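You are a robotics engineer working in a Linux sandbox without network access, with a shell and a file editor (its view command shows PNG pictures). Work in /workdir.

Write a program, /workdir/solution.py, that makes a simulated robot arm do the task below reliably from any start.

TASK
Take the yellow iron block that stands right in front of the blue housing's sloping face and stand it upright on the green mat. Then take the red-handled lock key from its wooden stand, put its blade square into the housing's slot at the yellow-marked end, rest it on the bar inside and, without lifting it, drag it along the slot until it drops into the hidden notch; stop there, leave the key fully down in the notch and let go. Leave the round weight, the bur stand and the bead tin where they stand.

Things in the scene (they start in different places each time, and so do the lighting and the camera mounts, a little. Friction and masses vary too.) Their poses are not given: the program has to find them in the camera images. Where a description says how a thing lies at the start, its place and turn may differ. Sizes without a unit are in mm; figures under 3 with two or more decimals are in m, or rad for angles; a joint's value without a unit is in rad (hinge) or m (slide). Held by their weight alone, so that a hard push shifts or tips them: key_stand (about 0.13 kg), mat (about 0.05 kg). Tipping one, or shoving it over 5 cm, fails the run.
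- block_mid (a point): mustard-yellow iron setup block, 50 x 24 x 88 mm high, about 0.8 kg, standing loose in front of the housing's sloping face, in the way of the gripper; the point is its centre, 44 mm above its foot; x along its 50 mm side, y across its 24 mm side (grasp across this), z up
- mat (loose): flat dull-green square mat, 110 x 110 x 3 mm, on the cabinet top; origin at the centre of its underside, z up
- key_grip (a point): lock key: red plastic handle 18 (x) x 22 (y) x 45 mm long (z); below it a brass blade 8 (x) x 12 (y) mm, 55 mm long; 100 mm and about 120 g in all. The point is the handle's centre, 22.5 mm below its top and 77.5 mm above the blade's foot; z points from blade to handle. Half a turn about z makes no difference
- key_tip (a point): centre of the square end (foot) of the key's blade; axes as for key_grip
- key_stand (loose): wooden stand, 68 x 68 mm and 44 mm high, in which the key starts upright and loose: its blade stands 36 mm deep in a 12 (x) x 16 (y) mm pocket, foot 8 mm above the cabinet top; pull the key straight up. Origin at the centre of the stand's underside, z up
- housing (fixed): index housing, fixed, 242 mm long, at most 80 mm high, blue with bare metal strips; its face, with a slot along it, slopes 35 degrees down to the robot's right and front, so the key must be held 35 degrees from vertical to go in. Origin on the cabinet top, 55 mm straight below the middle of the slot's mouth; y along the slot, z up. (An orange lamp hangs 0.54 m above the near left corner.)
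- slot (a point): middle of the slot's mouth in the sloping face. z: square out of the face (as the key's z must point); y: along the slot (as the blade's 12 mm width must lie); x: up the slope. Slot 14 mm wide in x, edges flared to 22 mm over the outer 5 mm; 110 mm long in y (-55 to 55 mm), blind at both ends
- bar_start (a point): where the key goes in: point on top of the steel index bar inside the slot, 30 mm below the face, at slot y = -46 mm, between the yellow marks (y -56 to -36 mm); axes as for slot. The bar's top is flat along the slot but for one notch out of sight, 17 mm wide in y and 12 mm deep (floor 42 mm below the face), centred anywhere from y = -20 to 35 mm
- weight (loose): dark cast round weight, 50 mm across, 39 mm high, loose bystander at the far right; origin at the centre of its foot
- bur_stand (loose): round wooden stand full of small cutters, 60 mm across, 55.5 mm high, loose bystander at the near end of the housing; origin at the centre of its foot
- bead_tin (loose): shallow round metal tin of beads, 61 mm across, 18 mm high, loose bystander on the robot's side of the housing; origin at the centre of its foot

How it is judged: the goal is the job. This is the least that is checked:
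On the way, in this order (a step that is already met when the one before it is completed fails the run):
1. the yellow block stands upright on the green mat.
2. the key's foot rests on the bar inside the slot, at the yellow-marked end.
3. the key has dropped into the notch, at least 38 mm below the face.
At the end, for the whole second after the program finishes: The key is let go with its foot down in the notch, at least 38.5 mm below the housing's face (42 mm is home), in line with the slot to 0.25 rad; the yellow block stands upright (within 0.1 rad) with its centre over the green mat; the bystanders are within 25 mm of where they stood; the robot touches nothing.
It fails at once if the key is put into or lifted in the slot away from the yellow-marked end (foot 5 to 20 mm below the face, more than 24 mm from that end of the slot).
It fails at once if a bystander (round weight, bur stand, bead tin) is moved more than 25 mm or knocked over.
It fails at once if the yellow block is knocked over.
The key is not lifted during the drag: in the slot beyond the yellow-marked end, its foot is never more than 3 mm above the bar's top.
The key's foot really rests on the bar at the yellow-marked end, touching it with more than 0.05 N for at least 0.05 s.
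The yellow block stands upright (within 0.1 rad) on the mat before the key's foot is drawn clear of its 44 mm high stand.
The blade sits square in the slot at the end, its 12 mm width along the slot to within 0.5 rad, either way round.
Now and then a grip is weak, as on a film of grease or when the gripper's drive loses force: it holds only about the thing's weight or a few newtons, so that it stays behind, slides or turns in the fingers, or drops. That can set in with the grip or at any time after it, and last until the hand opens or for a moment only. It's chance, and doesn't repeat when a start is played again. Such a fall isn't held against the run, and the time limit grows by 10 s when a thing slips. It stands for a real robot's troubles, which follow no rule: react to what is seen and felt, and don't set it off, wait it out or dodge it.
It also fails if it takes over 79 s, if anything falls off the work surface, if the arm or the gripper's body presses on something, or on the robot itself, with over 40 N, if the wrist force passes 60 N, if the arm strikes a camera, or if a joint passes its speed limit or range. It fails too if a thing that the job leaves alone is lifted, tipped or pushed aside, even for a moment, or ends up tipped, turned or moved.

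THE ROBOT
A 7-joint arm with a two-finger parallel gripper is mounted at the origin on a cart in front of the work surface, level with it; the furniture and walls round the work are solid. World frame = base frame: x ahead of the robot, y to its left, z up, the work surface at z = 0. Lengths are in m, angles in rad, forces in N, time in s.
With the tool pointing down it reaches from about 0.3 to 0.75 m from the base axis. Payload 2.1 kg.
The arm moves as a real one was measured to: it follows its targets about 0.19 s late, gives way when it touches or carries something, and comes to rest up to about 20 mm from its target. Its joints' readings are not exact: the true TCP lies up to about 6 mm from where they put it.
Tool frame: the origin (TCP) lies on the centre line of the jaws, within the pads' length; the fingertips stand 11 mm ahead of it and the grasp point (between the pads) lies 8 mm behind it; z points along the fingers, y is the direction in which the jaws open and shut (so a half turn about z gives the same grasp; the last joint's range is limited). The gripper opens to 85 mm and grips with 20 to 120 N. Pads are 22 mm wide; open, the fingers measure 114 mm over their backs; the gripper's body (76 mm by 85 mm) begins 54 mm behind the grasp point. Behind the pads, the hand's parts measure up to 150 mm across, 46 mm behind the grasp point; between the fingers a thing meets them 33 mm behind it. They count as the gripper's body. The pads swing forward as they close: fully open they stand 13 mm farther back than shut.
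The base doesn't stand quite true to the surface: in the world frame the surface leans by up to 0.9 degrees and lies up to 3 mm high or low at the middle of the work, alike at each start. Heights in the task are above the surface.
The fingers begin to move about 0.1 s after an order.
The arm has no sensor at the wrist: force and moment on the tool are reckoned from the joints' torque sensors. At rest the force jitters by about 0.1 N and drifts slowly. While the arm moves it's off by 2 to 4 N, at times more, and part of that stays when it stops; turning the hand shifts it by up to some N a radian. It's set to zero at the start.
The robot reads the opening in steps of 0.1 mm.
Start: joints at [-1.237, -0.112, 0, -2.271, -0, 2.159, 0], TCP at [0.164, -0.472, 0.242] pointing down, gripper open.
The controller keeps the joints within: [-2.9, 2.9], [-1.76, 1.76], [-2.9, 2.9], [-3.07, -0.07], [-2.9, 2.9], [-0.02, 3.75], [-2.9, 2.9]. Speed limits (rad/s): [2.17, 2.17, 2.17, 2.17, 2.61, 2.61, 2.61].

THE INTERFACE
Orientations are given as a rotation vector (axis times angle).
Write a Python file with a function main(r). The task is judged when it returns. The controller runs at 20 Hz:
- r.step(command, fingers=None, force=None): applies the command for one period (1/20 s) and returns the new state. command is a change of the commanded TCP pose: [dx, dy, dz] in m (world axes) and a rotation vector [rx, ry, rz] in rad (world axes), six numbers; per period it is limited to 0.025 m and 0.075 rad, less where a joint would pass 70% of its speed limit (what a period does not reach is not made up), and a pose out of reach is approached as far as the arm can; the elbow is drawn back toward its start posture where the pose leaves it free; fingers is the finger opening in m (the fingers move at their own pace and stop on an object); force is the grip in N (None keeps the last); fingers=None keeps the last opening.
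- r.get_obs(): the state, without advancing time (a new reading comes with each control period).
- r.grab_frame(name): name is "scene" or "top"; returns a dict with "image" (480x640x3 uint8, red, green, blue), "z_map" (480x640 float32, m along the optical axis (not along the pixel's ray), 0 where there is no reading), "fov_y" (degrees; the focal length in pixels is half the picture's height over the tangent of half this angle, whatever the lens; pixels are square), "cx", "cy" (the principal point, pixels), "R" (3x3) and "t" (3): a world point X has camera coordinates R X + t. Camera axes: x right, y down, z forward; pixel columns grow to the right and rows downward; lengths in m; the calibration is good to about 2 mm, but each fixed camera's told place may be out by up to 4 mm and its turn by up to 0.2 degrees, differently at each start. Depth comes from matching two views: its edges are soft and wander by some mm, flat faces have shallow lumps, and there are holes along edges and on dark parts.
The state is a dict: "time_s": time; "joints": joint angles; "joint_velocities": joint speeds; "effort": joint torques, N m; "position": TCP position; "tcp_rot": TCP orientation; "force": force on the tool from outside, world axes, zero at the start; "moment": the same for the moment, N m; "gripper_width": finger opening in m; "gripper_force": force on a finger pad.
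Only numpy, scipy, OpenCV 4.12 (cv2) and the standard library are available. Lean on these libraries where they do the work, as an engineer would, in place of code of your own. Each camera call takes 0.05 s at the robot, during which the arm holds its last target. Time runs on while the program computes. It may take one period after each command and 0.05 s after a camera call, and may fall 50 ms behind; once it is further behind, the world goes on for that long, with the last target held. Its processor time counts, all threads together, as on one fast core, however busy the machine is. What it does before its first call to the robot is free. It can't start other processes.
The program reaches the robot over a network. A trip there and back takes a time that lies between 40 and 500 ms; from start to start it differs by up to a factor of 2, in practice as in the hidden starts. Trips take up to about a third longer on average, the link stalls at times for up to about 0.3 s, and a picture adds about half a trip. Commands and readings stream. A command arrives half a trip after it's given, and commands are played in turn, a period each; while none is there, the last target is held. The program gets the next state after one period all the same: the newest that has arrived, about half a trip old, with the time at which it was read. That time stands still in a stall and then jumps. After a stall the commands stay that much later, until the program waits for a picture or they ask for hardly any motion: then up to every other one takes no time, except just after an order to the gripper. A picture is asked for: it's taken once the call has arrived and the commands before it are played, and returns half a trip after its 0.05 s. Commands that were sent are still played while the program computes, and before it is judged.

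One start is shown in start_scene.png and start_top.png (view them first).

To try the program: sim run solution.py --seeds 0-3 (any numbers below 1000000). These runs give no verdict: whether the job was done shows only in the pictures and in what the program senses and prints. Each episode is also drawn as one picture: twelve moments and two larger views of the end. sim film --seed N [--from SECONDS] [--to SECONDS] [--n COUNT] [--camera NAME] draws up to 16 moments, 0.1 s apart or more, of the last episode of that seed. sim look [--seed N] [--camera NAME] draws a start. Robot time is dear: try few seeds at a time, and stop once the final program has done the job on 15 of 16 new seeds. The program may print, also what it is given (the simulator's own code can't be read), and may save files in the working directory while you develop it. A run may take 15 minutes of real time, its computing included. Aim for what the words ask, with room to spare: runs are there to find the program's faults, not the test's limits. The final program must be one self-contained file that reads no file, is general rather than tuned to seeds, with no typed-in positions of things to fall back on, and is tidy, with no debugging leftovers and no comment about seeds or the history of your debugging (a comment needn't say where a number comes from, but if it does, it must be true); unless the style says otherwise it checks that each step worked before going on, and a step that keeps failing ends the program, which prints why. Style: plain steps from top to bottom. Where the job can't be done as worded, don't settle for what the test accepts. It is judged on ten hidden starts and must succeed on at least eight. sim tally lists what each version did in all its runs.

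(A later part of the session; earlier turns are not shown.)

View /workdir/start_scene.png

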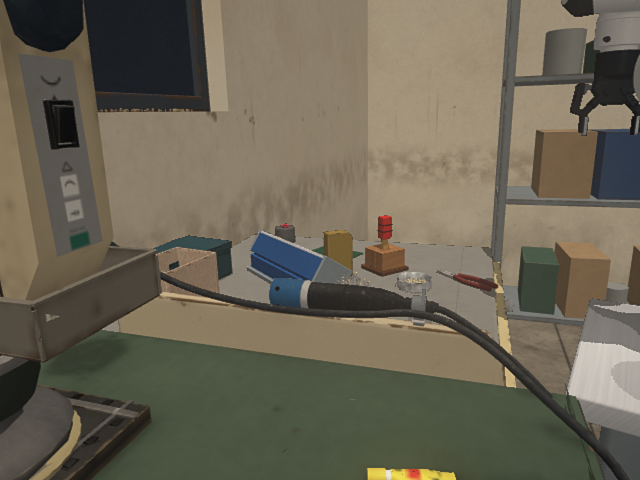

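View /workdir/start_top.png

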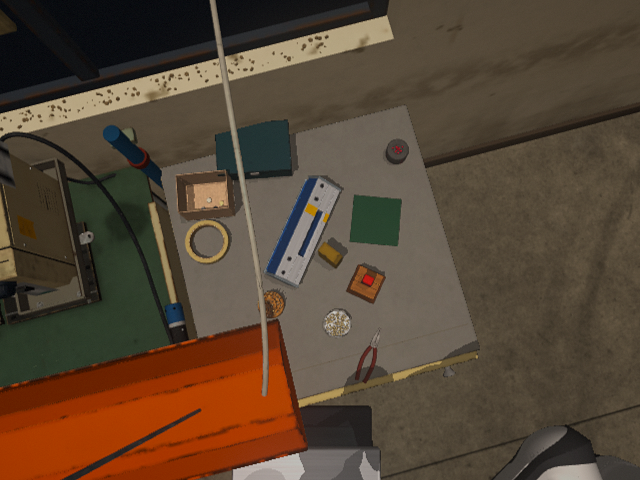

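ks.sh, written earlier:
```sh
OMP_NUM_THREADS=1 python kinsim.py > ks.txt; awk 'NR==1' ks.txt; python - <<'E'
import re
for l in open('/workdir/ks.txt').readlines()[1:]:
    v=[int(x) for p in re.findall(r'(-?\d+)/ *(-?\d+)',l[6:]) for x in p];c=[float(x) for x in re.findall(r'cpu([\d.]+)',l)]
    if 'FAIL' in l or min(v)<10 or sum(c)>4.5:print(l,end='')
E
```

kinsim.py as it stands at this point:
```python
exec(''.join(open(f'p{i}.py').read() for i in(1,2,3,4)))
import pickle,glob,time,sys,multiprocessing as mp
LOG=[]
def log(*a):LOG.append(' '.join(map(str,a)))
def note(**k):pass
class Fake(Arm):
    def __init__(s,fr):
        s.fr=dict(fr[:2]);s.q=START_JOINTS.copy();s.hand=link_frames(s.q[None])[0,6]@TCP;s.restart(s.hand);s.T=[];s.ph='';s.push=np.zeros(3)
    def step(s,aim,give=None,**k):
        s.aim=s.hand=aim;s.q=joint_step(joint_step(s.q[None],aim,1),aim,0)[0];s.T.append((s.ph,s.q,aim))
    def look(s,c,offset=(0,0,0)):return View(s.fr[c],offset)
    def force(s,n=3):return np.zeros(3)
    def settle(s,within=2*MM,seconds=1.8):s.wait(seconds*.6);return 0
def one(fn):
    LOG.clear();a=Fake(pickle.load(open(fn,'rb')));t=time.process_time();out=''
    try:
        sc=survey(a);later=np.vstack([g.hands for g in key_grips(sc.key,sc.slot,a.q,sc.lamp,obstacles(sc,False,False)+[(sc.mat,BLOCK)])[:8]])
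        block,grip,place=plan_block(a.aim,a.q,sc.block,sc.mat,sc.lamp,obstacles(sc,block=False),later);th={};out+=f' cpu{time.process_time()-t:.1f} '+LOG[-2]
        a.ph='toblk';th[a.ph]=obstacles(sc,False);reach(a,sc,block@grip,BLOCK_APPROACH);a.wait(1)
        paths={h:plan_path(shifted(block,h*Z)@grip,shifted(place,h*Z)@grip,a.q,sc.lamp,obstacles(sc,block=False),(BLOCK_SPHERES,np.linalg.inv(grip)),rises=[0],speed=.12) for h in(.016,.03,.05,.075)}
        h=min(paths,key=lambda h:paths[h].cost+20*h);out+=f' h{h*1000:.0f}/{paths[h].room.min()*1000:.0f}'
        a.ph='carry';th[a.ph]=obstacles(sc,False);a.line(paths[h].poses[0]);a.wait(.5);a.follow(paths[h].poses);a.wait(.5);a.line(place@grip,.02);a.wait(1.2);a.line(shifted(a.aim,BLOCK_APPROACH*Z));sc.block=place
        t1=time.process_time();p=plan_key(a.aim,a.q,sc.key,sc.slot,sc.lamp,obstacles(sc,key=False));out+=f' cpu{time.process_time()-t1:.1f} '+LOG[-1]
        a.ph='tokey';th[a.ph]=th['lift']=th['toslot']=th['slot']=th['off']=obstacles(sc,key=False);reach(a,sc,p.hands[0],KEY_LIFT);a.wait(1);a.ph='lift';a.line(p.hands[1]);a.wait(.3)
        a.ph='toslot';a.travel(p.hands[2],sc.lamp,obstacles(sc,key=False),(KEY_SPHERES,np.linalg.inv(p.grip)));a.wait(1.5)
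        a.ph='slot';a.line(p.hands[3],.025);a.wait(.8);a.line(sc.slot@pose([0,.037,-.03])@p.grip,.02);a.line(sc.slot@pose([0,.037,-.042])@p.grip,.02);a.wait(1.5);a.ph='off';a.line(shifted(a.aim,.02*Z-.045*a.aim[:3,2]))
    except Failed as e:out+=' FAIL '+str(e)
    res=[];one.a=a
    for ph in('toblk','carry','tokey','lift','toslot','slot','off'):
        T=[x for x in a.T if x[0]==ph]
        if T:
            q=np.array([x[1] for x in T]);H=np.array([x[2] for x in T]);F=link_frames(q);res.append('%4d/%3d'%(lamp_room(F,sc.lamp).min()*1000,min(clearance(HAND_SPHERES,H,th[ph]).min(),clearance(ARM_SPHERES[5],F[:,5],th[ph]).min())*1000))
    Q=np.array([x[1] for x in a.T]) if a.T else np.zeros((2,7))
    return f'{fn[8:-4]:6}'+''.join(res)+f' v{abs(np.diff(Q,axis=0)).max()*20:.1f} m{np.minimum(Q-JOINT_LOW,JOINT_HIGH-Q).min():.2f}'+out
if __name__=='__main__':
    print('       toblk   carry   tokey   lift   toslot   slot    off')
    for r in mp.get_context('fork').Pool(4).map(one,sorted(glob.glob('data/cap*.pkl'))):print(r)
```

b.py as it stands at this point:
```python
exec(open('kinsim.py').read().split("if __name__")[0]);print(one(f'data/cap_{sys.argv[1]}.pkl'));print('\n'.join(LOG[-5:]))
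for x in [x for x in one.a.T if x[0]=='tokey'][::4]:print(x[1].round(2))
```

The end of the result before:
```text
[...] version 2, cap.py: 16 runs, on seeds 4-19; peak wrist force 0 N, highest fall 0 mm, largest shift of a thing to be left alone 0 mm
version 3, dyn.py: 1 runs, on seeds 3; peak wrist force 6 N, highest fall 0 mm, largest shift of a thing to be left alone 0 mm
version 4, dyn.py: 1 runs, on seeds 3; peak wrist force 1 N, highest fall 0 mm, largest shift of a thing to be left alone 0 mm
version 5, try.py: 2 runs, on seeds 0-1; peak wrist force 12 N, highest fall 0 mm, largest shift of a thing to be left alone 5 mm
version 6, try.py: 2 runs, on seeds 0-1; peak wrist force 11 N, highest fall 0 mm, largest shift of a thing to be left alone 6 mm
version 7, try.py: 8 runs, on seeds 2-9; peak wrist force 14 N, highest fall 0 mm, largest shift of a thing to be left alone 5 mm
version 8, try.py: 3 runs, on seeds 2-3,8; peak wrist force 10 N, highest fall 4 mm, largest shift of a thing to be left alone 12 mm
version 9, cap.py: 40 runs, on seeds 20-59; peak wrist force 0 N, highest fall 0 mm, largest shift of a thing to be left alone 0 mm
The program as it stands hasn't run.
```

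```bash
cd /workdir; time bash ks.sh; cat o.txt | tail -50; nproc; cat cl.py
```

```text
       toblk   carry   tokey   lift   toslot   slot    off
1       17/ 26  14/  8  30/ 23  19/ 28  19/ 47  58/ 16  68/ 16 v1.2 m0.46 cpu0.6 grip 45 1 1 [17. 24.] 1.57 h30/9 cpu0.5 grip 50 3 1 [25. 16. 47. 30. 16. 17.] 1.17
10      31/ 33  42/ 33  17/ 23  14/ 26 v1.3 m0.14 cpu0.8 grip 40 1 2 [33. 32.] 0.76 h16/29 cpu3.4 grip 25 3 2 [17.  6. 15. 13.  3. -1.] 6.56 FAIL there is no free way for the arm
16      13/  5  12/  5  21/ 19  21/ 27  30/ 78  36/ 20  36/ 21 v1.3 m0.38 cpu0.8 grip 25 1 0 [ 5. 14.] 3.83 h16/18 cpu0.7 grip 30 0 2 [ 3. 10. 47. 33. 21. 21.] 0.92
2       24/  8  13/  8  -2/ 21  -3/ 28  -3/ 31  33/  6  39/ 18 v1.3 m0.24 cpu0.7 grip 30 0 4 [8. 8.] 2.96 h50/10 cpu2.5 grip 45 3 2 [16. -4. 46.  8.  1. 20.] 7.42
9       26/ 33  37/ 33  12/ 14  39/ 26  19/ 35   5/ 20   5/ 20 v1.3 m0.13 cpu0.7 grip 35 0 2 [32. 29.] 0.84 h16/18 cpu3.2 grip 25 3 2 [15.  5. 29. 32. 14.  1.] 2.5
_2201   17/  2  15/  2  15/ 21  31/ 27  37/ 78  48/ 20  47/ 21 v1.3 m0.36 cpu0.8 grip 10 0 0 [2. 9.] 5.07 h30/5 cpu0.4 grip 30 0 2 [27. 18. 59. 33. 21. 21.] 0.9
_7a56   23/ 20  45/ 20   5/ 23  27/ 27  27/ 49  21/ 17  21/ 21 v1.5 m0.38 cpu0.6 grip 35 0 4 [21. 34.] 1.5 h16/17 cpu2.7 grip 30 0 3 [25. 12. 29. 17. 20. 13.] 1.88
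_9457   22/ 16  31/ 16 -54/  8 -54/ 27 -32/ 28  23/ -7  23/  8 v1.5 m0.29 cpu0.6 grip 40 0 2 [16. 18.] 1.3 h16/25 cpu2.2 grip 40 1 3 [22. 19. 29. -3.  5.  9.] 4.95
_a2e5   30/ 30  45/ 30  22/ 21  31/ 26   7/ 78  26/ 20  26/ 20 v1.3 m0.26 cpu0.7 grip 30 0 2 [31. 37.] 0.72 h16/23 cpu0.7 grip 25 3 2 [27. 31. 39. 33. 21. 21.] 1.03
_d6ec   27/ 16  32/ 16  25/ 22  25/ 26  21/ 77   4/ 20   4/ 20 v1.2 m0.07 cpu0.7 grip 30 0 1 [16. 24.] 1.43 h16/19 cpu2.5 grip 15 2 0 [-6. -5. 24. 25. 12. -0.] 2.85
_d79d   26/  8  28/  8  15/ 14  28/ 26  28/ 78  19/ 20  19/ 20 v1.3 m0.28 cpu1.0 grip 20 0 2 [ 8. 17.] 2.05 h16/16 cpu0.3 grip 20 3 2 [26. 28. 37. 32. 20. 15.] 1.13
_e394   28/ 19  35/ 17  29/ 19  28/ 26   9/ 42  30/ 20  30/ 20 v1.3 m0.33 cpu0.7 grip 20 0 2 [19. 28.] 0.85 h16/18 cpu1.6 grip 25 3 1 [27. 29. 49. 31. 21. 21.] 1.19
_f731   32/ 30  33/  8  39/ 23  31/ 27  29/ 61  35/ 21  35/ 21 v1.2 m0.37 cpu0.6 grip 45 1 2 [31. 29.] 0.82 h50/9 cpu0.3 grip 40 3 2 [28. 31. 52. 33. 21. 21.] 0.75
    22.3 path [ 0.   -0.07  0.  ] [18 32 35 39 22  7 -7] -7 0.5
    23.7 settled [-1.5  1.9 -1.8] [-0.     0.002 -0.012]
    25.6 settled [-0.   0.7  1.4] [-0.005  0.004 -0.005]
    26.7 fingers 20.7 98 [-1.2  0.3 -1.7]
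    28.5 key fit [ 4.6 -3.8  3.8] [0.008 0.035] [135, 161, 0, 0] 0.98
    28.5 path [ 0.   -0.07  0.04] [25 21 58 58 40 29 17] 17 1.7
    31.6 settled [ 0.8  0.8 -1.3] [0.011 0.002 0.003]
    32.3 key fit [-3.7 -0.5  7. ] [-0.013 -0.002] [159, 204, 178, 36] 0.95
    33.8 settled [ 0.2  0.9 -0.7] [0.004 0.001 0.004]
    35.6 touch [ -0.9 -46.2 -29.6] [ 1.7 -0.1  5. ]
    36.3 key fit [0.8 0.5 5.9] [0.002 0.022] [157, 62, 161, 0] 0.97
    36.3 felt [  1.5 -46.1 -31.7] seen [ -0.9 -45.5 -31.1]
    36.9 bar [ -1.  -44.6 -31.8]
    39.8 drop True [ -2.8   6.6 -34.9]
    41.5 key fit [-2.9  0.5 -6.2] [-0.005  0.007] [193, 12, 162, 0] 0.93
    41.5 felt [ -3.1   3.5 -44. ] seen [ -3.5   3.6 -43.2]
    42.7 fingers 45.0 0 [ 0.5 -0.7 -0.6]
    44.2 key fit [ 1.  -0.5 -6. ] [0.001 0.035] [372, 14, 189, 0] 0.96
    44.2 final [ -0.9   3.2 -43.1] [ 0.11 -0.04  0.  ]
    done: the block stands on the mat and the key is down in the notch
    LOG 4ee7
seed 8: ran (15.41 s, 0.62 s of it while the program computed)
  peaks (forces smoothed over 0.04 s; joint_speed as a share of its limit): {'wrist_N': 8.87, 'joint_speed': 0.29}
  printed:
    0.5 offset [-4.  -2.1 -1.8]
    0.6 key 40 0 1 [27.  0. 54. 33.  8.  6.]
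    0.6 block 70 1 2 [33. 32.]
    0.6 place -45.0 15.0
    0.7 path [0. 0. 0.] [79 79 79 77 60 47 23] 23 2.0
    3.7 settled [-0.1 -2.3  1.2] [ 0.013  0.005 -0.006]
    5.8 settled [-1.   1.1  1. ] [-0.004 -0.003  0.001]
    5.8 path [0. 0. 0.] [28 51 63 63 52 34 18] 18 1.9
    5.8 path [0. 0. 0.] [27 48 60 71 56 40 25] 25 1.9
    5.9 path [0. 0. 0.] [33 44 56 66 66 52 41] 33 1.9
    5.9 path [0. 0. 0.] [35 42 53 62 69 71 61] 35 1.9
    7.0 fingers 23.3 98 [-0.5  4.2 -5.7]
    8.1 settled [-1.3  2.7 -1.2] [0.01  0.01  0.002]
    8.3 weight 8.0 risen 0.65 0.016
    10.9 settled [ 3.  -0.3 -0.8] [-0.003 -0.008 -0.002]
    12.0 landed [ 0.001 -0.001  0.003  0.    -0.001 -0.002]
    13.1 fingers 60.1 0 [-0.3  8.5 -4.9]
    14.0 key 40 1 1 [27.  0. 36. 27. 15. 14.]
    14.0 path [ 0.   -0.03  0.13] [ 51  70  43  19   9  10 -14] -14 1.4
    14.1 path [-0.05 -0.03  0.13] [53 63 59 35 22 26 -7] -7 1.4
    stopped: there is no free way for the arm
    LOG 49c4
seed 2 drawn, picture: /workdir/pics/film_37_2.png
seed 3 drawn, picture: /workdir/pics/film_37_3.png
seed 8 drawn, picture: /workdir/pics/film_37_8.png
3 run
4
import sys,pickle;exec(open('p1.py').read()+open('p2.py').read());from plot import plot
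rows=[]
for n in sys.argv[1:]:
    D=pickle.load(open(f'data/run_{n}.pkl','rb'));S=D['steps'];lamp=find_lamp(View(D['frames'][0][1]));q=np.array([s[2]['joints'] for s in S]);F=link_frames(q);t=np.array([s[2]['time_s'] for s in S])
    c=np.array([clearance(np.array(sp)*MM,F[:,l],[(lamp,LAMP)]) for l,sp in ARM_SPHERES.items()]).T*1000
    print(n,lamp[:2,3].round(3),c.min(0).round(1),t[c.argmin(0)].round(1),'gf',sorted({round(s[2]['gripper_force'],-1) for s in S}))
    if len(sys.argv)==2:plot([('clear',np.clip(c,-20,40)),('tau1,3',[s[2]['effort'][[0,2]] for s in S]),('q3',np.c_[q[:,2],joints_at(np.array([s[0] for s in S]))[1][:,2]])],t,'pics/p3.png')

real	0m45.224s
user	2m30.133s
sys	0m1.873s
```

```bash
cd /workdir; grep -n -e "^seed" -e peaks -e fingers o.txt; sed -n 1,45p o.txt
```

```text
1:seed 2: ran (51.63 s, 1.96 s of it while the program computed)
2:  peaks (forces smoothed over 0.04 s; joint_speed as a share of its limit): {'wrist_N': 10.34, 'joint_speed': 0.48}
15:    5.7 fingers 23.4 98 [-4.2 -1.2  2.3]
20:    12.3 fingers 60.1 0 [-1.1 -1.4 -2.6]
27:    21.4 fingers 20.7 97 [-0.   0.7 -0.7]
30:    25.6 fingers 60.1 0 [ 0.5  0.1 -1.7]
36:    33.7 fingers 20.7 97 [-0.8  0.3 -0.8]
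49:    48.7 fingers 45.0 0 [-0.5 -1.8 -1.6]
54:seed 3: ran (45.63 s, 1.61 s of it while the program computed)
55:  peaks (forces smoothed over 0.04 s; joint_speed as a share of its limit): {'wrist_N': 9.99, 'joint_speed': 0.59}
70:    9.6 fingers 23.0 97 [-2.6 -2.1  2.3]
75:    17.7 fingers 60.1 0 [-0.8 -0.5  0.2]
82:    26.7 fingers 20.7 98 [-1.2  0.3 -1.7]
95:    42.7 fingers 45.0 0 [ 0.5 -0.7 -0.6]
100:seed 8: ran (15.41 s, 0.62 s of it while the program computed)
101:  peaks (forces smoothed over 0.04 s; joint_speed as a share of its limit): {'wrist_N': 8.87, 'joint_speed': 0.29}
114:    7.0 fingers 23.3 98 [-0.5  4.2 -5.7]
119:    13.1 fingers 60.1 0 [-0.3  8.5 -4.9]
125:seed 2 drawn, picture: /workdir/pics/film_37_2.png
126:seed 3 drawn, picture: /workdir/pics/film_37_3.png
127:seed 8 drawn, picture: /workdir/pics/film_37_8.png
seed 2: ran (51.63 s, 1.96 s of it while the program computed)
  peaks (forces smoothed over 0.04 s; joint_speed as a share of its limit): {'wrist_N': 10.34, 'joint_speed': 0.48}
  printed:
    0.3 offset [3.1 0.2 5.5]
    0.5 key 50 3 1 [25. 16. 38. 18. 16. 17.]
    0.5 block 75 1 1 [17. 24.]
    0.5 place 15.0 37.0
    0.6 path [0. 0. 0.] [79 79 79 58 53 49 23] 23 2.0
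    3.4 settled [ 0.3 -2.   2. ] [ 0.007 -0.009 -0.006]
    4.5 settled [-0.   0.8  1.5] [-0.003 -0.005  0.002]
    4.5 path [0.05 0.   0.  ] [13 -1  5 23 41 49 53] -3 1.8
    4.5 path [0.05 0.   0.  ] [11 10 16 23 42 53 60] 8 1.8
    4.6 path [0.05 0.   0.  ] [19 16 16 27 43 54 63] 14 1.8
    4.6 path [0. 0. 0.] [42 37 30 20 25 44 56] 19 1.7
    5.7 fingers 23.4 98 [-4.2 -1.2  2.3]
    7.4 settled [-0.5 -0.3 -2.8] [ 0.001  0.008 -0.   ]
    7.5 weight 8.7 risen 0.44 0.03
    10.2 settled [-1.1  0.3 -1.3] [-0.006  0.009 -0.001]
    11.3 landed [ 0.     0.001  0.007  0.009 -0.     0.004]
    12.3 fingers 60.1 0 [-1.1 -1.4 -2.6]
    the block may have slipped; looking again
    13.0 path [0. 0. 0.] [33 63 56 79 79 79 79] 33 1.8
    15.8 key 50 3 1 [25. 16. 47. 30. 16. 17.]
    15.9 path [0. 0. 0.] [79 79 79 72 50 28 25] 22 1.2
    18.5 settled [-2.3  2.2  2.6] [0.009 0.    0.001]
    20.2 settled [ 1.1 -0.6 -0.8] [-0.004 -0.003  0.002]
    21.4 fingers 20.7 97 [-0.   0.7 -0.7]
    23.2 key fit [-3.1 -4.3 -0.4] [-0.008  0.057] [211, 175, 86, 0] 0.98
    the key did not come along; looking again
    25.6 fingers 60.1 0 [ 0.5  0.1 -1.7]
    26.4 path [0. 0. 0.] [21 28 42 61 79 79 79] 21 1.2
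    28.8 key 50 3 1 [27. 18. 46. 26. 16. 17.]
    28.8 path [0. 0. 0.] [79 79 79 61 38 28 25] 22 1.2
    31.1 settled [-1.7  3.   2.4] [0.01  0.002 0.001]
    32.6 settled [ 1.1  0.9 -0.5] [ 0.    -0.004  0.003]
    33.7 fingers 20.7 97 [-0.8  0.3 -0.8]
    35.4 key fit [-3.1 -2.7 -0.1] [0.006 0.038] [212, 174, 103, 0] 0.99
    35.4 path [0.   0.   0.04] [25 33 43 47 47 46 25] 25 1.2
    37.7 settled [ 1.8  1.7 -0.4] [-0.     0.002  0.001]
    38.3 key fit [-0.3 -4.   3.1] [-0.006  0.021] [122, 186, 173, 20] 0.98
    39.4 settled [ 0.   1.1 -0.1] [-0.009 -0.005  0.003]
    41.1 touch [ -1.6 -44.3 -30.9] [0.  0.2 5.3]
    41.8 key fit [ 0.3 -3.5  5.8] [-0.003  0.01 ] [121, 52, 158, 0] 0.98
    41.8 felt [ -0.2 -47.7 -30.8] seen [ -0.5 -48.1 -31.2]
    42.4 bar [ -2.1 -45.5 -30.9]
```

```bash
cd /workdir; ls -t data/run_* | head -14; cat > mv.py <<'E'
import sys,pickle;exec(open('p1.py').read())
rows=[]
for n in sys.argv[1:]:
    D=pickle.load(open(f'data/run_{n}.pkl','rb'));ims=[]
    for cam in('top','scene'):
        F=[f for c,f,o in D['frames'] if c==cam];a,b=[cv2.cvtColor(f['image'],cv2.COLOR_RGB2GRAY) for f in(F[0],F[-1])]
        v=View(F[0]);s=find_slot(View(D['frames'][0][1]));c=v.project(s[:3,3]*[1,1,0]).astype(int)
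        im=np.dstack([a,b,b]);ims.append(im)
    rows.append(np.hstack(ims))
cv2.imwrite('pics/mv.png',np.vstack(rows))
E
grep LOG o.txt; python mv.py $(grep LOG o.txt | awk '{print $2}' | head -2)
```

View /workdir/pics/mv.png

```text
data/run_304d.pkl
data/run_4ee7.pkl
data/run_49c4.pkl
data/run_cfcc.pkl
data/run_d7a3.pkl
data/run_d652.pkl
data/run_d211.pkl
data/run_44e4.pkl
data/run_3007.pkl
data/run_0dd7.pkl
    LOG 304d
    LOG 4ee7
    LOG 49c4
```

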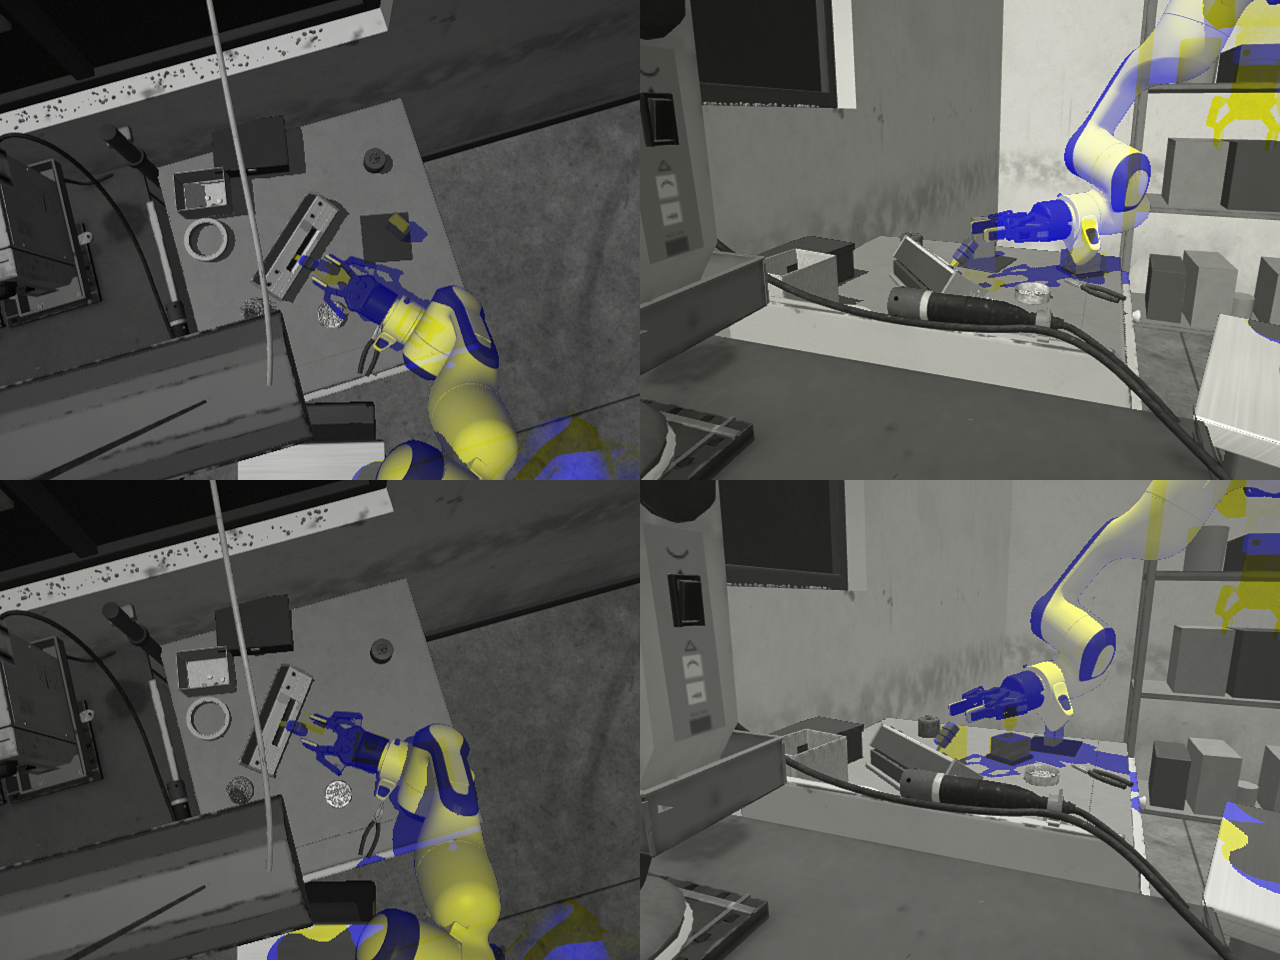

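```bash
cd /workdir; cat > mv2.py <<'E'
import sys,pickle;exec(open('p1.py').read())
for n in sys.argv[1:]:
    D=pickle.load(open(f'data/run_{n}.pkl','rb'))
    for c,f,o in D['frames']:
        if c=='top':
            v=View(f);out=[]
            for fn in(find_stand,find_mat):
                try:T=fn(v);out+=[(T[:2,3]*1000).round(1),round(yaw_of(T[:,0]),3)]
                except Failed:out.append('-')
            print(n,round(o['time_s'],1),*out)
E
python mv2.py 304d 4ee7 49c4
```

```text
304d 0.1 [ 397.3 -235.1] -0.586 [ 599.4 -180.4] 0.055
304d 15.7 [ 397.2 -235.1] -0.586 [ 599.4 -180.6] 0.053
304d 23.0 - [ 599.4 -180.5] 0.053
304d 28.6 [ 403.2 -230.9] -0.617 [ 599.4 -180.6] 0.053
304d 35.3 [ 406.3 -227.1] -0.633 [ 599.4 -180.5] 0.053
304d 38.1 - -
304d 41.6 - -
304d 47.4 - [ 599.4 -180.4] 0.054
304d 50.0 - [ 599.7 -180.5] 0.053
4ee7 0.1 [ 529.1 -137.9] -0.179 [ 486.5 -265.8] 0.185
4ee7 28.3 - [ 486.8 -266. ] 0.179
4ee7 32.1 - -
4ee7 36.1 - -
4ee7 41.3 - -
4ee7 44.1 - -
49c4 0.1 [ 686.6 -118.4] 0.433 [ 474.6 -233.5] 1.543
```

```bash
cd /workdir; cat > b2.py <<'E'
exec(open('kinsim.py').read().split("if __name__")[0])
_br=best_rehearsed
def best_rehearsed(options,rehearse):
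    if hasattr(options[0],'block'):return _br(options,rehearse)
    for o in options[:24]:
        LOG.clear();c=rehearse(o,1e9);print(o.i//20*5,o.i%20//5,o.i%5,(o.least*1000).round(),round(o.cost,2),round(c,2),'|',' | '.join(l[5:] for l in LOG))
    return _br(options,rehearse)
print(one(f'data/cap_{sys.argv[1]}.pkl'))
E
python b2.py 10 & python b2.py 9457 > t2.txt; wait; cat t2.txt; ls data | grep cap | head -70 | tr '\n' ' '
```

```text
40 0 3 [22. 19. 34. 26.  5.  9.] 1.58 5975.21 | [-0.05  0.    0.1 ] [ 41  58  32  -9 -22  -9  -7] -22 1.3 | [-0.05 -0.12  0.1 ] [ 0 18 20 24 24 19 12] 0 1.7
40 0 4 [ 27. -12.  34.  26.   5.   9.] 1.75 314.71 | [-0.05  0.    0.1 ] [41 58 41  5 -8  1 -3] -8 1.2 | [-0.05 -0.07  0.1 ] [ 9 27 31 32 32 30 25] 9 1.4
40 1 3 [22. 19. 29. -3.  5.  9.] 3.78 1.16 | [ 0.   -0.03  0.04] [26 20 16 37 22 28  1] 1 3.8 | [0.   0.   0.04] [25 41 59 77 65 47 25] 25 1.1
40 1 4 [ 27. -12.  29.  -3.   5.   9.] 3.96 44.94 | [0. 0. 0.] [ 22  17 -12 -13  17   8   0] -20 3.8 | [-0.05  0.    0.04] [12 28 35 40 46 49 25] 12 1.1
35 0 4 [-1. -6. 19. 25. 13.  1.] 2.21 24.47 | [-0.05  0.    0.1 ] [ 41  57  37   1 -10   0  -4] -10 1.2 | [0.   0.   0.04] [18 41 64 79 64 46 25] 18 1.1
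35 1 4 [-1. -6. 19.  8. 11.  1.] 2.66 111.1 | [-0.05  0.    0.  ] [ 10 -11  -2  18  13  14  -9] -14 4.0 | [-0.05  0.    0.04] [13 34 44 50 56 49 25] 13 1.2
35 0 3 [-6. -3. 19. 25. 13.  1.] 2.02 38.06 | [-0.05 -0.03  0.1 ] [42 59 46  9 -9 -4 -8] -9 1.3 | [0.   0.   0.04] [25 41 64 79 64 46 25] 25 1.2
35 1 3 [-6. -3. 19.  8. 11.  1.] 2.47 1089461727.37 | [-0.05 -0.03  0.04] [29 39 42 24 22 19  5] 2 2.9 | [-0.05 -0.12  0.1 ] [ -19  -32  -50  -65  -81  -97 -135] -135 1.7
40 0 2 [-30.  -7.  34.  26.   5.   9.] 1.41 22.64 | [ 0.   -0.12  0.1 ] [ 39  65  51  45  26  10 -10] -10 1.4 | [0.   0.   0.04] [25 41 59 77 49 36 25] 25 1.4
35 0 2 [-34. -10.  19.  25.  13.   1.] 1.84 920.81 | [-0.05 -0.07  0.1 ] [ 43  61  62  22  -3  -7 -16] -16 1.4 | [0.   0.   0.04] [25 41 64 73 60 46 25] 25 1.5
35 1 2 [-34. -10.  19.   8.  11.   1.] 2.28 1123301039.39 | [ 0.   -0.12  0.04] [35 56 51 39 27 21  6] 6 3.2 | [-0.05 -0.12  0.1 ] [  -7  -18  -35  -52  -72  -93 -135] -135 1.9
45 0 3 [  22. -179.   44.   11.  -13.   -8.] 17.73 43395.71 | [ 0.05 -0.12  0.  ] [ 15  30  70  76  35   7 -10] -10 1.3 | [-0.05 -0.12  0.1 ] [-14   4  -1   3   7   4   4] -14 1.7
45 1 3 [  13. -179.   13.   -6.  -13.   -8.] 21.11 31852.0 | [0.05 0.   0.  ] [ 18  26  23  14 -16  -4 -42] -42 2.9 | [-0.05 -0.12  0.1 ] [-11   6   1   7  10   7   7] -11 1.7
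30 3 4 [ 18.   9.   5.   8.  -5. -16.] 23.27 43.75 | [ 0.05 -0.12  0.  ] [ 17  33  -8 -13  26   9   8] -19 2.0 | [-0.05 -0.07  0.  ] [  1   5  27  15  35   0 -29] -29 1.8
30 2 4 [ 12.   9.   5.   8.  -5. -16.] 23.59 17994804.73 | [-0.05  0.    0.1 ] [  43   41   29    3  -40  -75 -104] -104 2.0 | [-0.05  0.    0.  ] [-103  -72  -27    9  -12  -22  -30] -103 1.7
30 3 3 [ -6. -34.   5.   8.  -5. -16.] 23.04 106.29 | [ 0.05 -0.12  0.  ] [ 16  32  27  -8 -21  10 -19] -23 2.0 | [-0.05  0.    0.  ] [-18   1  30   1 -16 -23 -29] -29 1.6
30 2 3 [ -6. -34.   5.   8.  -5. -16.] 23.38 1246269.57 | [-0.05  0.    0.04] [ 31  28  -1 -34 -60 -73 -88] -88 2.2 | [-0.05  0.    0.  ] [-78 -27  16  -5 -16 -21 -26] -78 1.7
40 1 2 [-30. -14.  29.  -3.   5.   9.] 3.61 24.55 | [ 0.   -0.12  0.1 ] [44 76 65 51 29 18 -8] -8 3.7 | [0.   0.   0.04] [25 41 59 77 48 35 25] 25 1.4
45 0 2 [-27. -12.  44.  11. -13.  -8.] 17.67 1950247.41 | [-0.05  0.    0.  ] [ 20  19  21  28  28   9 -25] -25 1.1 | [-0.05 -0.12  0.1 ] [-46   0 -12 -18 -12 -11  -9] -46 1.8
30 0 4 [-27. -12.   5.   8.  -5. -16.] 23.25 171.65 | [-0.05  0.    0.1 ] [ 41  57  33   0 -10   1  -6] -10 1.4 | [-0.05  0.    0.04] [13 41 59 68 69 49 25] 13 1.3
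30 0 3 [-31. -12.   5.   8.  -5. -16.] 23.05 438.61 | [-0.05  0.    0.1 ] [ 41  58  26 -13 -20  -6  -9] -20 1.6 | [-0.05  0.    0.04] [19 41 65 79 69 49 25] 19 1.4
30 1 4 [-27. -12.   5.   8.  -5. -16.] 23.35 357264666.58 | [0.05 0.   0.  ] [ 18  26  24  23  -9  -6 -35] -35 2.9 | [-0.05 -0.12  0.1 ] [ -47  -58  -72  -82  -91 -101 -128] -128 1.4
30 1 3 [-31. -12.   5.   8.  -5. -16.] 23.15 377562167.37 | [ 0.   -0.12  0.  ] [ 16  25  57  68  16   2 -13] -13 3.0 | [-0.05 -0.12  0.1 ] [ -37  -47  -60  -71  -83  -97 -129] -129 1.6
30 3 2 [-60. -13.   5.   8.  -5. -16.] 22.81 155.95 | [ 0.   -0.12  0.1 ] [ 42  40  11 -25 -15   9 -19] -30 2.3 | [-0.05 -0.12  0.  ] [-15   7  -3   3  32   8 -23] -23 1.7
_9457   22/ 16  31/ 16 -54/  8 -54/ 27 -32/ 28  23/ -7  23/  8 v1.5 m0.29 cpu0.7 grip 40 0 2 [16. 18.] 1.3 h16/25 cpu8.0 grip 40 1 3 [22. 19. 29. -3.  5.  9.] 4.95
cap0.pkl cap1.pkl cap10.pkl cap11.pkl cap12.pkl cap13.pkl cap14.pkl cap15.pkl cap16.pkl cap17.pkl cap18.pkl cap19.pkl cap2.pkl cap3.pkl cap4.pkl cap5.pkl cap6.pkl cap7.pkl cap8.pkl cap9.pkl cap_0785.pkl cap_0ac5.pkl cap_0d66.pkl cap_2201.pkl cap_237b.pkl cap_2709.pkl cap_2738.pkl cap_32d0.pkl cap_42b2.pkl cap_4623.pkl cap_5ae4.pkl cap_5af5.pkl cap_61e2.pkl cap_64f3.pkl cap_6708.pkl cap_6fd3.pkl cap_70e3.pkl cap_7a56.pkl cap_7e73.pkl cap_89f8.pkl cap_8fea.pkl cap_9457.pkl cap_a01e.pkl cap_a0b3.pkl cap_a2e5.pkl cap_a46b.pkl cap_a4ff.pkl cap_b5b7.pkl cap_bc55.pkl cap_c354.pkl cap_c36e.pkl cap_c5f8.pkl cap_cd0f.pkl cap_d60e.pkl cap_d6ec.pkl cap_d79d.pkl cap_d86b.pkl cap_e394.pkl cap_eb7f.pkl cap_f731.pkl 
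Traceback (most recent call last):
  File "/workdir/b2.py", line 8, in <module>
    print(one(f'data/cap_{sys.argv[1]}.pkl'))
          ~~~^^^^^^^^^^^^^^^^^^^^^^^^^^^^^^^
  File "<string>", line 15, in one
FileNotFoundError: [Errno 2] No such file or directory: 'data/cap_10.pkl'
```

```bash
cd /workdir; cp data/cap10.pkl data/x10.pkl; cat > b3.py <<'E'
exec(open('kinsim.py').read().split("if __name__")[0])
def two(fn):
    a=Fake(pickle.load(open(fn,'rb')));sc=survey(a);sc.block=sc.mat
    LOG.clear();t=time.process_time();p=plan_key(a.aim,a.q,sc.key,sc.slot,sc.lamp,obstacles(sc,False,key=False));return fn[8:-4],LOG[-1],round(time.process_time()-t,1)
for r in mp.get_context('fork').Pool(4).map(two,sorted(glob.glob('data/cap*.pkl'))):
    if float(r[1].split()[-1])>1.1:print(*r)
E
OMP_NUM_THREADS=1 python b3.py; sed -i "s/data\/cap_{/data\/cap{/" b2.py b.py; python b2.py 10
```

```text
1 grip 50 3 1 [25. 16. 47. 30. 16. 17.] 1.13 0.4
12 grip 45 1 4 [18. 13. 36. 15. 22. 16.] 1.83 0.7
2 grip 40 0 2 [  -9. -679.   34.   33.   21.   11.] 1.79 1.5
_5ae4 grip 40 1 4 [23. 19. 67. 33. 21. 21.] 1.26 0.8
_61e2 grip 40 1 4 [25. 25. 57. 31. 21. 21.] 1.2 0.3
_64f3 grip 30 2 0 [ -3. -20.  37.  33.  21.   7.] 2.58 1.9
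_6708 grip 40 0 4 [27.  4. 23. 25. 13.  2.] 2.29 1.0
_6fd3 grip 30 3 2 [16.  5. 27. 26. 16.  9.] 1.38 0.6
_7a56 grip 40 3 2 [28. 10. 58. 31. 21. 21.] 1.16 0.5
_9457 grip 40 0 3 [22. 19. 34. 33. 21. 20.] 1.15 0.6
_a01e grip 50 0 4 [14. 16. 45. 34. 22. 10.] 1.77 1.6
_a0b3 grip 45 3 0 [17.  9. 57. 15.  7. 22.] 1.95 2.0
_b5b7 grip 20 3 0 [21. 11. 28. 26. 14.  8.] 1.59 1.0
_c5f8 grip 45 0 4 [28. 23. 37. 33. 18.  7.] 1.92 1.2
_cd0f grip 25 3 0 [27. 24. 33. 33. 19.  9.] 1.36 0.5
_d6ec grip 45 0 4 [25. 33. 65. 30. 22. 22.] 1.36 0.3
40 0 1 [27.  0. 54. 32. 14. 15.] 0.94 359264803.18 | [ 0.   -0.03  0.04] [ 30  40  38   4  -3   0 -11] -11 2.5 | [-0.05 -0.12  0.1 ] [ -66  -35  -56  -73  -89 -103 -128] -128 1.5
40 1 1 [27.  0. 32. 23. 14. 15.] 0.96 436.95 | [-0.05 -0.03  0.1 ] [ 43  57  38  15   1   2 -19] -19 1.4 | [-0.05  0.    0.1 ] [ 5 30 44 40 38 42 25] 5 1.3
30 3 4 [21. -4. 28. 28. 18. 10.] 1.19 45.58 | [0.   0.   0.04] [29 34 49 23 23 11  7] 5 3.1 | [-0.05 -0.03  0.  ] [-19 -26   3   5  46   9 -11] -26 2.2
40 0 2 [  9. -13.  54.  32.  14.  15.] 0.71 332661422.64 | [0.   0.   0.04] [ 26  37  28   4   7  16 -12] -12 2.5 | [-0.05 -0.12  0.1 ] [ -37  -52  -71  -86  -97 -107 -127] -127 1.3
40 1 2 [  9. -13.  32.  23.  14.  15.] 0.71 339.03 | [-0.05  0.    0.1 ] [ 41  53  31   9   1   8 -17] -17 1.3 | [-0.05  0.    0.1 ] [ 3 28 40 37 37 41 25] 3 1.1
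30 2 4 [21. -4. 28. 28. 18. 10.] 1.41 48440292271.99 | [-0.05  0.    0.1 ] [ 42  36 -19 -20  12 -45  22] -45 3.1 | [-0.05  0.    0.  ] [ -21  -31   -8  -34  -97 -131 -157] -157 2.2
40 0 0 [ 6.  4. 54. 32. 14. 15.] 1.18 28.01 | [ 0.05 -0.12  0.1 ] [ 28  53  39  22   7  -3 -19] -19 2.8 | [0.   0.   0.04] [25 41 58 65 53 41 25] 25 1.2
40 1 0 [ 6.  4. 32. 23. 14. 15.] 1.23 25.7 | [0. 0. 0.] [ 19  20  36  23   3 -10 -16] -16 1.7 | [0.   0.   0.04] [25 41 58 65 53 41 25] 25 1.2
25 3 2 [17.  6. 15. 13.  3. -1.] 2.95 3.61 | [ 0.   -0.03  0.04] [25 28 46 34 17 25  5] 5 2.9 | [-0.05 -0.12  0.  ] [  6  20  27   6  48   8 -15] -15 2.0
25 2 2 [17.  6. 15. 13.  3. -1.] 3.21 2473053321.6 | [ 0.05 -0.12  0.1 ] [ 37  37  19 -35 -15  18   6] -42 3.0 | [ 0.05 -0.12  0.1 ] [ -31  -71  -16  -28  -75 -111 -139] -139 3.2
25 3 3 [14. -9. 15. 13.  3. -1.] 3.18 13.84 | [-0.05 -0.03  0.04] [29 36 43 49 20 17 12] 12 3.0 | [-0.05 -0.12  0.  ] [-10   7  30  -6  51  11 -15] -15 2.1
25 2 3 [14. -9. 15. 13.  3. -1.] 3.43 2464218371.58 | [-0.05 -0.03  0.1 ] [ 43  48   6   3  19 -41  24] -47 2.9 | [ 0.   -0.12  0.1 ] [ -39  -46  -13   -6  -81 -112 -139] -139 3.2
25 3 4 [ -3. -28.  15.  13.   3.  -1.] 3.42 194.7 | [-0.05 -0.03  0.1 ] [40 70 68 48 16  6  0] 0 3.1 | [-0.05 -0.03  0.  ] [-12  12   8  34   1 -13 -20] -20 2.1
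25 2 4 [ -3. -28.  15.  13.   3.  -1.] 3.64 11278.88 | [-0.05 -0.12  0.1 ] [ 37  75  63  53  11 -46   0] -52 2.6 | [ 0.05 -0.12  0.1 ] [-43 -62 -11  41  48  22  25] -62 3.8
40 0 3 [ -7. -17.  54.  32.  14.  15.] 0.93 115.02 | [ 0.05 -0.12  0.1 ] [ 27  51  62  43  15   0 -15] -15 3.0 | [-0.05  0.    0.1 ] [ 2 25 38 39 40 45 25] 2 1.0
40 1 3 [ -7. -17.  32.  23.  14.  15.] 0.93 197.35 | [-0.05  0.    0.1 ] [ 41  55  40  22  15  21 -18] -18 1.3 | [-0.05  0.    0.1 ] [ 0 23 36 37 37 42 25] 0 1.0
45 0 1 [ 28. -25.  48.  12.  -8.  -7.] 9.85 135445283281755.6 | [0.05 0.   0.  ] [ 18  21  19 -12 -19   0  -9] -21 2.6 | [-0.05  0.    0.  ] [-205 -183 -166 -156 -151 -151 -152] -205 1.0
45 1 1 [ 28. -25.  17.  12.  -8.  -7.] 9.89 20506.4 | [0.05 0.   0.  ] [ 19  26  20   2 -11 -17 -18] -18 1.3 | [-0.05 -0.03  0.1 ] [-9 14 21 15 13 16 17] -9 1.3
45 0 0 [20. 25. 48. 12. -8. -7.] 10.11 79885499278758.11 | [0. 0. 0.] [ 18  13  10 -16 -44 -35 -14] -44 2.5 | [-0.05  0.    0.  ] [-201 -181 -162 -149 -142 -140 -141] -201 1.2
45 1 0 [ 5. 10. 17. 12. -8. -7.] 10.22 237961.8 | [0.05 0.   0.  ] [ 20  26  20   1 -14 -21 -19] -22 1.2 | [-0.05 -0.07  0.1 ] [-20   6   9   2   3   5  10] -20 1.5
20 3 1 [19.  1.  4. -1. -8. -5.] 10.9 8.38 | [ 0.   -0.03  0.04] [31 45 49 42 29 33 20] 20 2.7 | [-0.05 -0.12  0.  ] [ 16  24  25  47  13  -6 -19] -19 1.8
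35 0 1 [ -8. -12.  41.  33.  21.  21.] 0.73 146225319.4 | [-0.05 -0.07  0.04] [29 47 52 22  2 -1 -8] -8 2.4 | [-0.05 -0.12  0.1 ] [ -55  -47  -64  -77  -90 -101 -122] -122 1.4
35 1 1 [ -8. -12.  41.  30.  21.  21.] 0.75 251.79 | [-0.05  0.    0.1 ] [ 41  53  19  -6 -13  -4 -20] -20 1.5 | [-0.05  0.    0.04] [16 41 66 73 60 45 24] 16 1.2
20 3 0 [26. 13.  4. -1. -8. -5.] 11.11 3.06 | [ 0.   -0.03  0.04] [31 45 48 38 23 24 23] 21 2.6 | [-0.05 -0.12  0.  ] [  9  -2  45  40  17   1 -12] -12 1.9
10      31/ 33  42/ 33  17/ 23  14/ 26 v1.3 m0.14 cpu2.0 grip 40 1 2 [33. 32.] 0.76 h16/29 cpu9.6 grip 25 3 2 [17.  6. 15. 13.  3. -1.] 6.56 FAIL there is no free way for the arm
```

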